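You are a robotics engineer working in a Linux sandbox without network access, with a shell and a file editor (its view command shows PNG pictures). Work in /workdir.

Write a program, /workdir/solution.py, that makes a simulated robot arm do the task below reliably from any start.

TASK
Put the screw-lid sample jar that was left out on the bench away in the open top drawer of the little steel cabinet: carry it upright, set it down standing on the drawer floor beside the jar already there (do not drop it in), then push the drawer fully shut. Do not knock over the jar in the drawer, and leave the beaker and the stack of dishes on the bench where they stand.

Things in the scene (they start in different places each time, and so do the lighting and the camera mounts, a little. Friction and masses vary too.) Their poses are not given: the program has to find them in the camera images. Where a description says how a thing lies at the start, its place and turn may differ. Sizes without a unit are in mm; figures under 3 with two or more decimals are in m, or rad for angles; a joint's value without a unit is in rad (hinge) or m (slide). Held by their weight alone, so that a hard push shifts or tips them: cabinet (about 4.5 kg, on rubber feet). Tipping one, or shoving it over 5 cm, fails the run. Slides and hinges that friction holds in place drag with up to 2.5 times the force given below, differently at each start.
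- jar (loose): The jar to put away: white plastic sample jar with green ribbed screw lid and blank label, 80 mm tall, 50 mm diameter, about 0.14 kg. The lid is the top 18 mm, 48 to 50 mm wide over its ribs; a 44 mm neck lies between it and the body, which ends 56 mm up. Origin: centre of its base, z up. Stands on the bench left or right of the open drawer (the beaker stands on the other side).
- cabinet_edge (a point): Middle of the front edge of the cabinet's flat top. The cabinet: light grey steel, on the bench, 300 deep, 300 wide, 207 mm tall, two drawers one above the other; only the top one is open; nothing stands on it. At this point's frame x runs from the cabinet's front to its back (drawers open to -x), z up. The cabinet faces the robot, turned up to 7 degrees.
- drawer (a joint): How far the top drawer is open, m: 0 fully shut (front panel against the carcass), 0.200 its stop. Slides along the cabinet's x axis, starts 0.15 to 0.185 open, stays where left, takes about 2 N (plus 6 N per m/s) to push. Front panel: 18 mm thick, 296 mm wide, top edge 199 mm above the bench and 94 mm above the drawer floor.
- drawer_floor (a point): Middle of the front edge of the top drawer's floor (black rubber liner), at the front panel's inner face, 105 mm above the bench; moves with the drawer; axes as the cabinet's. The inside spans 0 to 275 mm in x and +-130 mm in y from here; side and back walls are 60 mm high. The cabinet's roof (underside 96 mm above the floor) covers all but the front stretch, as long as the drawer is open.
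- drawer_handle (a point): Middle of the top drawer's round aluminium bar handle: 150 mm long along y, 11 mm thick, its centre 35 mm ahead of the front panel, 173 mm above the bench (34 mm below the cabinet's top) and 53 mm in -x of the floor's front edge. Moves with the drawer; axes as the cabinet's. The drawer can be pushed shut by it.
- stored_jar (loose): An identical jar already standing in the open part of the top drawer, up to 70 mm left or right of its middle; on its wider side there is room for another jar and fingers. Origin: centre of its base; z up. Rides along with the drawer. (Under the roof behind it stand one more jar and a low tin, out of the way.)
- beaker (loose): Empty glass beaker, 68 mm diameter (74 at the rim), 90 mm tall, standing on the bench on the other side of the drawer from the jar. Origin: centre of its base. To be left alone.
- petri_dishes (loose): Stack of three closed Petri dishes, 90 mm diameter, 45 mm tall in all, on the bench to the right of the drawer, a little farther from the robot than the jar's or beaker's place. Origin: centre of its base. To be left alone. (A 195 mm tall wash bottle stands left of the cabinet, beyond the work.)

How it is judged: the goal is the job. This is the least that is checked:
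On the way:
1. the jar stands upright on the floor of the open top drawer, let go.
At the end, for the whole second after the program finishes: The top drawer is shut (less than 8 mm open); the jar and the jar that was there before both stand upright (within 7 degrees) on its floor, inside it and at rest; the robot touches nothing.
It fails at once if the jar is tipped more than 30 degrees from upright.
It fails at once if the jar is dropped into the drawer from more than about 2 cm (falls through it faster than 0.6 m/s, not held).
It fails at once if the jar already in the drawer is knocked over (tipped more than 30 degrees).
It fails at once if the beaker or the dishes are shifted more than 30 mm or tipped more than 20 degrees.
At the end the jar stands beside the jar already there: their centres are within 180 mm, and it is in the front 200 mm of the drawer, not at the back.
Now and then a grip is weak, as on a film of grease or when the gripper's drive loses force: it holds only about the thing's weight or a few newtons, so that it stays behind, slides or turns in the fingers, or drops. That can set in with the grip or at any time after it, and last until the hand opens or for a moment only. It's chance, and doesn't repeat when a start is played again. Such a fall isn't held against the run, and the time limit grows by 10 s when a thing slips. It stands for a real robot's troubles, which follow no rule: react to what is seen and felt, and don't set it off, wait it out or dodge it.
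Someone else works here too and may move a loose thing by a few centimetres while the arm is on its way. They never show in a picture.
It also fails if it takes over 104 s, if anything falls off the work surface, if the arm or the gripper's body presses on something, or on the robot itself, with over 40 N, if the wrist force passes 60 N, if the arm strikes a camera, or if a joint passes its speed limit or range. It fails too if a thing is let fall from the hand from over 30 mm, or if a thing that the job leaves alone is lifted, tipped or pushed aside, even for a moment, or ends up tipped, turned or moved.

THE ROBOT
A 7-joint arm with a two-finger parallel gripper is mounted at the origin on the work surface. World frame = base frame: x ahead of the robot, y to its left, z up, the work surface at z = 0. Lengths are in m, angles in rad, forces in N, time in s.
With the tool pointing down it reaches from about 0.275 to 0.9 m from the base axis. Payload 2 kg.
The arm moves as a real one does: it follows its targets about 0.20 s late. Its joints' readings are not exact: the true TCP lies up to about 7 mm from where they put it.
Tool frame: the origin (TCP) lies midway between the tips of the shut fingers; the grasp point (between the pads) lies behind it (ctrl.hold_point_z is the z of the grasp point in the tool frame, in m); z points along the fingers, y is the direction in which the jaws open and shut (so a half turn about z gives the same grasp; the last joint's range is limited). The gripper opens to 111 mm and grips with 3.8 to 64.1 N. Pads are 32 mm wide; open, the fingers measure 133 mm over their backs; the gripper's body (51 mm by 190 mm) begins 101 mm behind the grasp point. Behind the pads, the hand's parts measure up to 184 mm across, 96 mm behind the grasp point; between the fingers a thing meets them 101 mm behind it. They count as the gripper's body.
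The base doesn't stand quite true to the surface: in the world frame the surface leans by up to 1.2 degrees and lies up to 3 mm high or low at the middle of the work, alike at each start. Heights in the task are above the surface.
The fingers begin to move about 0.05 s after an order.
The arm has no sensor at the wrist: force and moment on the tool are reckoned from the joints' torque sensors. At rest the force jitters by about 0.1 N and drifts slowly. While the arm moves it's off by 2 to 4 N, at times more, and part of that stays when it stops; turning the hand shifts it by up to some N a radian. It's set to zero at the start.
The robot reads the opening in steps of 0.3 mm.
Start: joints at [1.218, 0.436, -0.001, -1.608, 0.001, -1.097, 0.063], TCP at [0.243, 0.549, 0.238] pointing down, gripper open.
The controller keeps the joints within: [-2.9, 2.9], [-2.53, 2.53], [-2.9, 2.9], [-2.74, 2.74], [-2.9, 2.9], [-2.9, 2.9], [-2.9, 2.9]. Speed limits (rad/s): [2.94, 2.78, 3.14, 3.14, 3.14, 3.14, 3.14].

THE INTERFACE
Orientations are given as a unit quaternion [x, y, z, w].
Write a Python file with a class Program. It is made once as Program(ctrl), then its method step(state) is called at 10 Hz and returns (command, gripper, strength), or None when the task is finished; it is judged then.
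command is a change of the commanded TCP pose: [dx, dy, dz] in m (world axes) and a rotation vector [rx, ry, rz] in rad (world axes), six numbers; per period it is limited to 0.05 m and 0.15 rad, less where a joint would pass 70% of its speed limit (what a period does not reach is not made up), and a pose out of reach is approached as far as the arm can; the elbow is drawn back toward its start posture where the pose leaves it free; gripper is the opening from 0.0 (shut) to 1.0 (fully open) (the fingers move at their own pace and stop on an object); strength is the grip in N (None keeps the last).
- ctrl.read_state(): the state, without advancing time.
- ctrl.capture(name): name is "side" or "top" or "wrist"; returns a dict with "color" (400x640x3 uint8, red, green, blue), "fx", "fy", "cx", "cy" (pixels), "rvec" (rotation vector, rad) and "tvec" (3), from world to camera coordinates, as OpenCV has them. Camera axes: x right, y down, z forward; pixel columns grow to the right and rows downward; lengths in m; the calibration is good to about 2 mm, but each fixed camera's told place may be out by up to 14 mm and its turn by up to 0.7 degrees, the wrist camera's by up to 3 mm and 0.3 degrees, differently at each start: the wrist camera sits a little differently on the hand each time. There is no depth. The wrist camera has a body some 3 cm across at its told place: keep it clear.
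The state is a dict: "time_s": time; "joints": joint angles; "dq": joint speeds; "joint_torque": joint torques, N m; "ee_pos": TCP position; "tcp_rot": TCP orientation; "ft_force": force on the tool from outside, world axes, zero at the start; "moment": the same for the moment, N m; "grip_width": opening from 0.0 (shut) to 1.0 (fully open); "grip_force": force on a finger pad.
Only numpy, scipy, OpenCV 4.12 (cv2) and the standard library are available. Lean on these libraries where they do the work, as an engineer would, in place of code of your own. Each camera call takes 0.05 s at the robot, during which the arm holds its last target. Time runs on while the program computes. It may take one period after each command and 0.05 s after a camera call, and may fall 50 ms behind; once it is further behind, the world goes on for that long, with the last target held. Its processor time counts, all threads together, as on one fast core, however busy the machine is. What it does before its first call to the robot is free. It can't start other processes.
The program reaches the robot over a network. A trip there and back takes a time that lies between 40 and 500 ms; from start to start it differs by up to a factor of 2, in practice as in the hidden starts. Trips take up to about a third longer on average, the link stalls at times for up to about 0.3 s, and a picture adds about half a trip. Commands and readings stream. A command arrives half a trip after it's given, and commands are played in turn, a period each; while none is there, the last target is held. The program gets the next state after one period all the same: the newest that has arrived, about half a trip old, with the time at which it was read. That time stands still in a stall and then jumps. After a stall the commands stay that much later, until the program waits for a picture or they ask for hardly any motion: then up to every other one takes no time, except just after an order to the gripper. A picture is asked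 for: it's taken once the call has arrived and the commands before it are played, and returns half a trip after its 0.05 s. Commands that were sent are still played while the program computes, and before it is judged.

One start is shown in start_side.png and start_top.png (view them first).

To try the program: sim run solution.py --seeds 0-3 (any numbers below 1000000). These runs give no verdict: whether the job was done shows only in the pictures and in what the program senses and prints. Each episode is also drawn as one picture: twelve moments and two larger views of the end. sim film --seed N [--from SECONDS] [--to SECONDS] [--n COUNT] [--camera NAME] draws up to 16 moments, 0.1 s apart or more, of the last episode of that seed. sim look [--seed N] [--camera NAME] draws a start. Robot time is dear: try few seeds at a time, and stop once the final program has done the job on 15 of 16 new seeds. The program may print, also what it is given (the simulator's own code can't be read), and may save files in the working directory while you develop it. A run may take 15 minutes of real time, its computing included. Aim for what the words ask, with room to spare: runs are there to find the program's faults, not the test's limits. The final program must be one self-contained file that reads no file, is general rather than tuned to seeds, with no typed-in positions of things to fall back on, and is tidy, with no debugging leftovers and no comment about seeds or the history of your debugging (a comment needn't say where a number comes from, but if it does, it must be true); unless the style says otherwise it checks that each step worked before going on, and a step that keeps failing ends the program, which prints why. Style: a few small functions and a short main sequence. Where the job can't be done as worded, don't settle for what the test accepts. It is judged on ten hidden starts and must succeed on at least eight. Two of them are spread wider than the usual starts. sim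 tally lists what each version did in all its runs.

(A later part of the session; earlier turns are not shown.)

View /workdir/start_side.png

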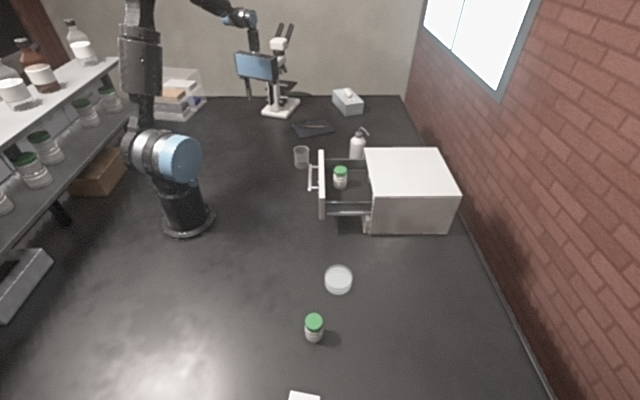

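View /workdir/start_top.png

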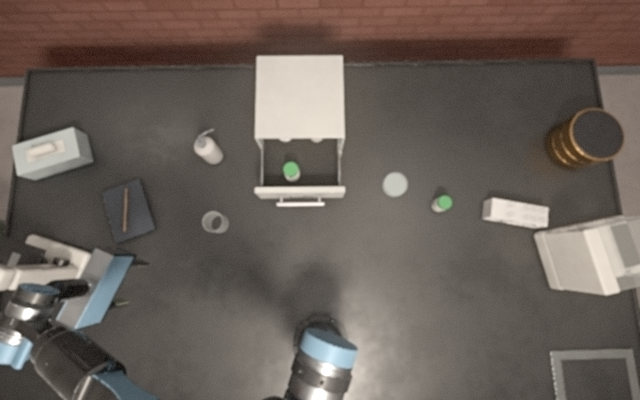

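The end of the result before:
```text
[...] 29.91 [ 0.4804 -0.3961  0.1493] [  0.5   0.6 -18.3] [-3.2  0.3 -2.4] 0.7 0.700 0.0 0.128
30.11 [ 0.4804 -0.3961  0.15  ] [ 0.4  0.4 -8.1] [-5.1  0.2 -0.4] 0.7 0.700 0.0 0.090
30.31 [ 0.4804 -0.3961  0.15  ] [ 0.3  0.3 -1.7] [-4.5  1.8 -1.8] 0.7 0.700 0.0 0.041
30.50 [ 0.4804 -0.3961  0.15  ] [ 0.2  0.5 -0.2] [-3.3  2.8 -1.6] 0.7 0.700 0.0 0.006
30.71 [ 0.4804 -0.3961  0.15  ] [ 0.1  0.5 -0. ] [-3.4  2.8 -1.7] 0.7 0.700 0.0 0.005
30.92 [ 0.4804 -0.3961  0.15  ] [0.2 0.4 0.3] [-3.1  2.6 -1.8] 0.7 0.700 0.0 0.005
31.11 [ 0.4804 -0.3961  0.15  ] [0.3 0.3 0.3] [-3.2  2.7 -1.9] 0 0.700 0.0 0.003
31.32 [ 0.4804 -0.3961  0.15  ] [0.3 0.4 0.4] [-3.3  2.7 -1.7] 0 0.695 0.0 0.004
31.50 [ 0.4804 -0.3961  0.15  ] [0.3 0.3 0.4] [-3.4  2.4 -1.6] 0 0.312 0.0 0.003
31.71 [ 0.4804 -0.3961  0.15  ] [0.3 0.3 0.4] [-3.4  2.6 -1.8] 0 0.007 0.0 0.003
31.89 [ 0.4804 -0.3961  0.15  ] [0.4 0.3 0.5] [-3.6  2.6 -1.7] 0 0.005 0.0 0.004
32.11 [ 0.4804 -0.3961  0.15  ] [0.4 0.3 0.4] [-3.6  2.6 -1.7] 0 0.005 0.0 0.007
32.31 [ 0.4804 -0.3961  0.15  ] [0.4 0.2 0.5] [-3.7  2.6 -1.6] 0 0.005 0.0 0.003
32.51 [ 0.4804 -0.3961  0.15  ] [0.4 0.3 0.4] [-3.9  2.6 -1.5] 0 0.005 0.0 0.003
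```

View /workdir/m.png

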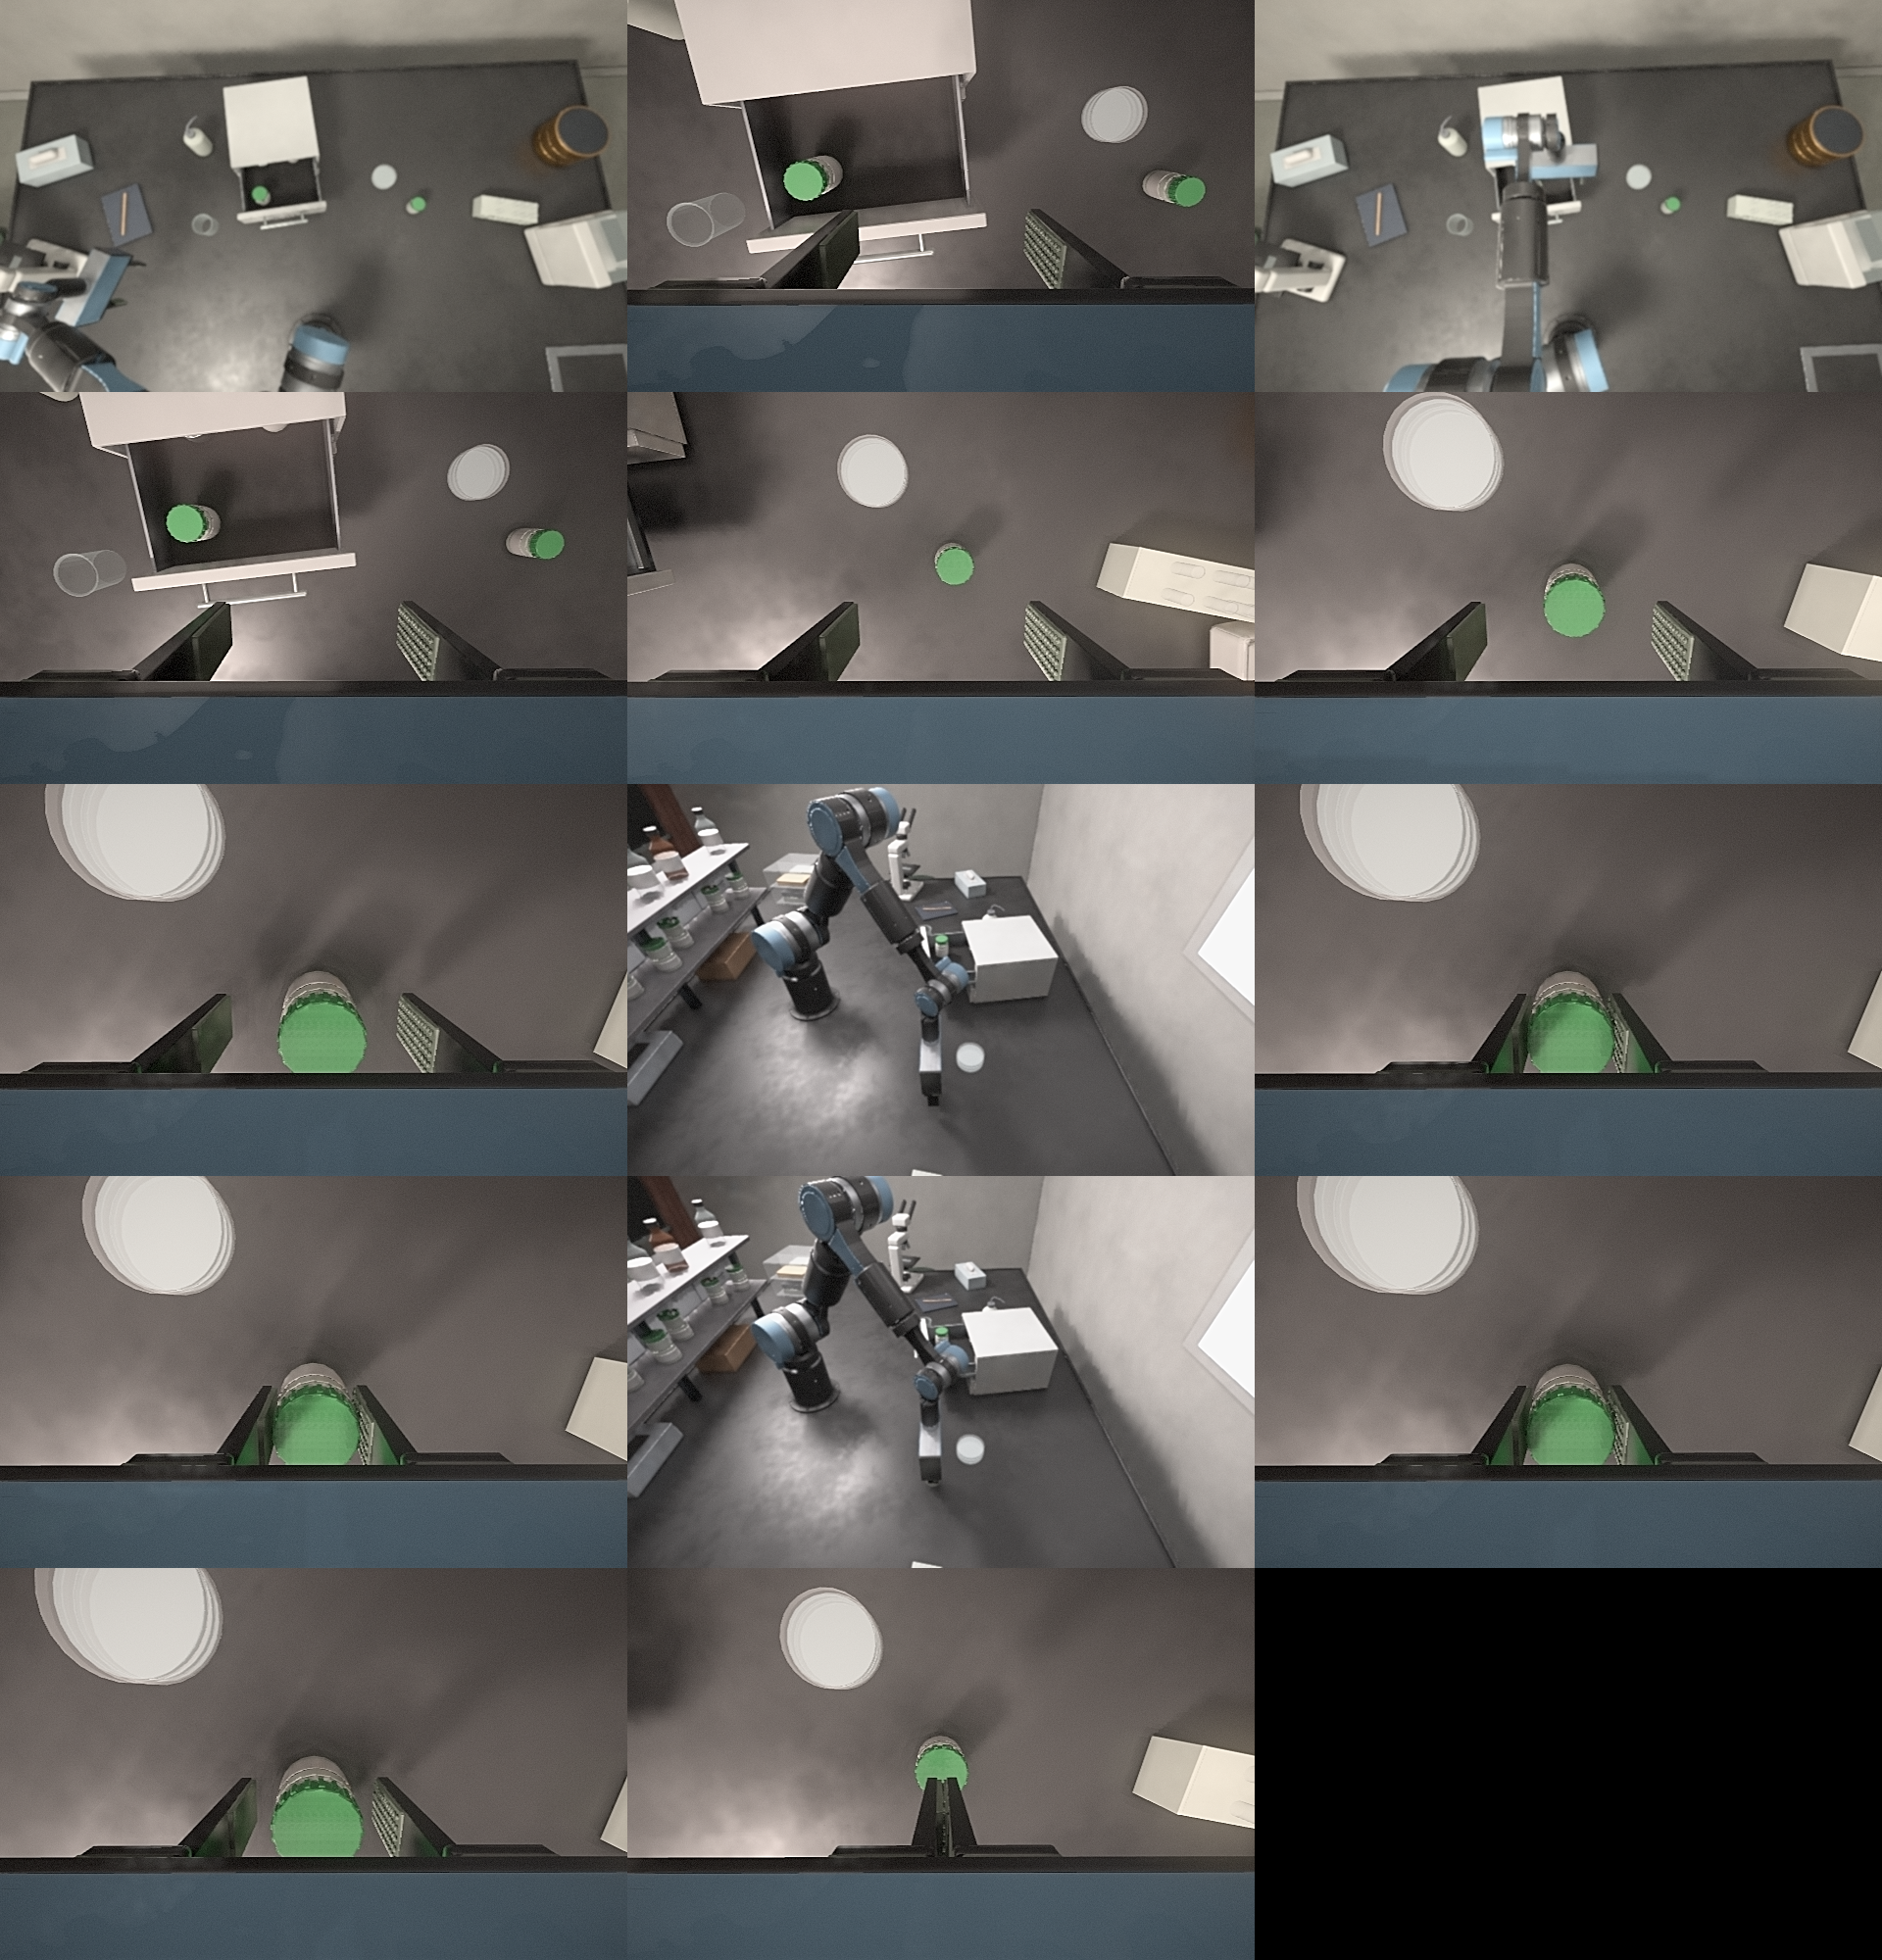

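```bash
cd /workdir; cat > percep.py <<'E'
from dataclasses import dataclass

import cv2
import numpy as np
from scipy.ndimage import gaussian_filter1d, map_coordinates
from scipy.optimize import least_squares
from scipy.spatial.distance import cdist
from scipy.spatial.transform import Rotation

cv2.setNumThreads(1)

JAR_HEIGHT, JAR_RADIUS, LID_HEIGHT, LID_RADIUS = 0.080, 0.025, 0.018, 0.0247
CABINET_TOP, CABINET_HALF, PANEL_TOP, PANEL_THICK = 0.207, 0.150, 0.199, 0.018
FLOOR, FLOOR_HALF = 0.105, 0.130

class View:
    """One picture with its calibration."""

    def __init__(self, shot):
        self.color = shot["color"].astype(np.float32)
        self.grey = self.color.min(axis=2)
        rotation = Rotation.from_rotvec(shot["rvec"]).as_matrix()
        self.centre = -rotation.T @ shot["tvec"]
        self.matrix = np.array([[shot["fx"], 0, shot["cx"]], [0, shot["fy"], shot["cy"]], [0, 0, 1]]) @ rotation

    def pixels(self, points):
        image = (points - self.centre) @ self.matrix.T
        return image[..., :2] / image[..., 2:]

    def on_plane(self, pixels, z):
        rays = np.insert(pixels, 2, 1, axis=-1) @ np.linalg.inv(self.matrix).T
        return self.centre + rays * (z - self.centre[2]) / rays[..., 2:]

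    def brightness(self, points):
        pixels = self.pixels(points)
        return map_coordinates(self.grey, [pixels[..., 1], pixels[..., 0]], order=1, mode="nearest")

@dataclass
class Cabinet:
    origin: np.ndarray
    yaw: float
    opening: float = 0.0

    def world(self, x, y, z):
        local = np.stack(np.broadcast_arrays(x, y, z), axis=-1)
        return self.origin + local @ Rotation.from_euler("z", self.yaw).as_matrix().T

    def local(self, points):
        return (points - self.origin) @ Rotation.from_euler("z", self.yaw).as_matrix()

def find_cabinet(view):
    cell = 0.005
    x, y = np.mgrid[0.2:1.4:cell, -0.6:0.6:cell]
    side = round(2 * CABINET_HALF / cell)
    template = np.pad(np.ones((side, side), np.float32), 6)
    matches = []
    for yaw in np.radians(np.arange(-15, 16, 3)):
        turned = Cabinet(np.zeros(3), yaw)
        scores = cv2.matchTemplate(view.brightness(turned.world(x, y, CABINET_TOP)), template, cv2.TM_CCOEFF_NORMED)
        _, score, _, (col, row) = cv2.minMaxLoc(scores)
        front = row + 6, col + 6 + side // 2
        matches.append((score, Cabinet(turned.world(x[front], y[front], 0.0), yaw)))
    return max(matches, key=lambda match: match[0])

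def rising_edge(view, lines):
    slope = gaussian_filter1d(view.brightness(lines), 2, order=1, axis=-1)
    return lines[np.arange(len(lines)), slope.argmax(axis=1)], slope.max(axis=1)

def refine_cabinet(view, cabinet):
    for reach in (0.045, 0.008):
        across = np.arange(-reach, reach, 0.0005)
        along_front, along_side = np.linspace(-0.11, 0.11, 30)[:, None], np.linspace(0.04, 0.11, 15)[:, None]
        lines = [cabinet.world(across, along_front, CABINET_TOP),
                 cabinet.world(along_side, CABINET_HALF - across, CABINET_TOP),
                 cabinet.world(along_side, across - CABINET_HALF, CABINET_TOP)]
        edges = [view.pixels(rising_edge(view, line)[0]) for line in lines]

        def misfit(pose):
            front, left, right = (Cabinet(pose[:3], pose[3]).local(view.on_plane(edge, pose[2] + CABINET_TOP)) for edge in edges)
            return np.r_[front[:, 0], left[:, 1] - CABINET_HALF, right[:, 1] + CABINET_HALF]

        fit = least_squares(misfit, [*cabinet.origin, cabinet.yaw], loss="soft_l1", f_scale=0.001)
        cabinet = Cabinet(fit.x[:3], fit.x[3])
    return cabinet, np.percentile(abs(fit.fun),[50,80,100])

def drawer_opening(view, cabinet):
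    y = np.linspace(0.085, 0.14, 10)
    points, s = rising_edge(view, cabinet.world(np.arange(-0.225, -0.008, 0.0005), np.r_[-y, y][:, None], PANEL_TOP))
    return -cabinet.local(points)[:, 0] - PANEL_THICK

def green_outlines(view):
    red, green, blue = cv2.split(cv2.GaussianBlur(view.color, (0, 0), 0.7))
    mask = (green - np.maximum(red, blue) > 0.17 * green + 4).astype(np.uint8)
    mask = cv2.morphologyEx(mask, cv2.MORPH_OPEN, np.ones((3, 3)))
    outlines, _ = cv2.findContours(mask, cv2.RETR_EXTERNAL, cv2.CHAIN_APPROX_NONE)
    return [o[:, 0].astype(float) for o in outlines if cv2.contourArea(o) > 60]

def fit_lid(view, outline, z):
    def misfit(lid):
        upper, lower = (view.on_plane(outline, h)[:, :2] - lid[:2] for h in (lid[2], lid[2] - LID_HEIGHT))
        side = lower - upper
        share = np.clip(-(upper * side).sum(1) / (side * side).sum(1), 0, 1)
        return np.linalg.norm(upper + share[:, None] * side, axis=1) - LID_RADIUS
    fit = least_squares(misfit, view.on_plane(outline.mean(0), z), loss="cauchy", f_scale=0.001)
    return fit.x, np.percentile(abs(fit.fun),[50,80])
E
cat > t.py <<'E'
from percep import *
import pickle,time,glob
np.set_printoptions(precision=4,suppress=True,linewidth=200)
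log,p=pickle.load(open('data/probe2.pkl','rb'))
t=time.time(); s,c=find_cabinet(View(p[0])); print(s,c,time.time()-t)
for i in (0,1):
  print(refine_cabinet(View(p[i]),c))
c2=refine_cabinet(View(p[1]),c)[0]; print(drawer_opening(View(p[1]),c2))
out=[]
for i,s in enumerate(p):
  if s['name']=='side': continue
  v=View(s); im=s['color'][...,::-1].copy()
  for o in green_outlines(v):
    t=time.time(); l,r=fit_lid(v,o,.08); print(i,s['name'],len(o),l,r,'rel',l-s['st']['ee_pos'],'%.3f'%(time.time()-t))
    for q in o.astype(int): im[q[1],q[0]]=(0,0,255)
  if i>=5: out.append(cv2.resize(im[160:310,240:410],None,fx=3,fy=3,interpolation=cv2.INTER_NEAREST))
out.append(out[0]*0)
cv2.imwrite('m.png',np.vstack([np.hstack(out[:4]),np.hstack(out[4:8])]))
E
python3 t.py
```

View /workdir/m.png

```text
0.9468005299568176 Cabinet(origin=array([0.6198, 0.1305, 0.    ]), yaw=np.float64(0.10471975511965978), opening=0.0) 0.08321261405944824
(Cabinet(origin=array([0.6045, 0.1231, 0.0218]), yaw=np.float64(0.10399286308887765), opening=0.0), array([0.0006, 0.0013, 0.0063]))
(Cabinet(origin=array([0.6196, 0.1141, 0.0032]), yaw=np.float64(0.11168382213712373), opening=0.0), array([0.0002, 0.0009, 0.0031]))
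[0.1575 0.158  0.158  0.158  0.158  0.1575 0.158  0.1575 0.158  0.1575 0.157  0.1595 0.159  0.1595 0.1595 0.1595 0.1595 0.1595 0.16   0.1595]
0 top 39 [ 0.4937 -0.4212 -0.0448] [0.0009 0.0021] rel [ 0.251  -0.9695 -0.2829] 0.008
0 top 48 [0.5083 0.1844 0.2144] [0.002 0.004] rel [ 0.2657 -0.3638 -0.0238] 0.008
1 wrist 95 [ 0.4686 -0.435   0.0308] [0.0006 0.0012] rel [-0.0431 -0.4354 -0.3296] 0.007
1 wrist 133 [0.5121 0.1799 0.1726] [0.0006 0.0012] rel [ 0.0005  0.1796 -0.1878] 0.010
2 top 37 [ 0.4962 -0.4249 -0.0578] [0.0011 0.0021] rel [-0.0155 -0.4254 -0.4181] 0.008
3 wrist 93 [ 0.4744 -0.4341  0.0279] [0.0007 0.0014] rel [ 0.0227 -0.4345 -0.3724] 0.008
3 wrist 122 [0.5144 0.1794 0.1741] [0.0005 0.0011] rel [ 0.0627  0.179  -0.2262] 0.008
4 wrist 106 [ 0.4728 -0.3978  0.0396] [0.0005 0.0009] rel [ 0.003  -0.0178 -0.2307] 0.007
5 wrist 172 [ 0.473 -0.397  0.057] [0.0003 0.0006] rel [-0.0063 -0.0021 -0.0533] 0.006
6 wrist 261 [ 0.4736 -0.3972  0.0635] [0.0006 0.0014] rel [-0.0069 -0.0016  0.0316] 0.008
8 wrist 87 [ 0.5373 -0.3687  0.2297] [0. 0.] rel [0.0566 0.027  0.1973] 0.014
8 wrist 92 [ 0.5391 -0.4144  0.2297] [0. 0.] rel [ 0.0584 -0.0186  0.1973] 0.012
8 wrist 265 [ 0.4737 -0.3936  0.0641] [0.0008 0.0023] rel [-0.007   0.0021  0.0317] 0.007
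9 wrist 87 [ 0.5373 -0.3688  0.2577] [0. 0.] rel [0.0565 0.027  0.1972] 0.015
9 wrist 89 [ 0.5391 -0.4144  0.2577] [0. 0.] rel [ 0.0583 -0.0186  0.1972] 0.017
9 wrist 265 [ 0.4738 -0.3937  0.0923] [0.0008 0.0023] rel [-0.007   0.0021  0.0318] 0.005
11 wrist 87 [ 0.5424 -0.3675  0.2281] [0. 0.] rel [0.0612 0.0286 0.1973] 0.014
11 wrist 87 [ 0.5396 -0.4147  0.2281] [0. 0.] rel [ 0.0583 -0.0186  0.1973] 0.014
11 wrist 278 [ 0.4738 -0.3939  0.0644] [0.001  0.0037] rel [-0.0075  0.0021  0.0336] 0.006
12 wrist 33 [ 0.5642 -0.4093  0.223 ] [0. 0.] rel [ 0.0838 -0.0136  0.1972] 0.014
12 wrist 52 [ 0.5659 -0.3747  0.223 ] [0. 0.] rel [0.0855 0.0209 0.1972] 0.009
12 wrist 280 [ 0.4737 -0.3942  0.0635] [0.0008 0.0035] rel [-0.0067  0.0015  0.0377] 0.007
13 wrist 157 [ 0.4727 -0.3937  0.0521] [0.0007 0.0084] rel [-0.0079  0.0021 -0.0982] 0.007
```

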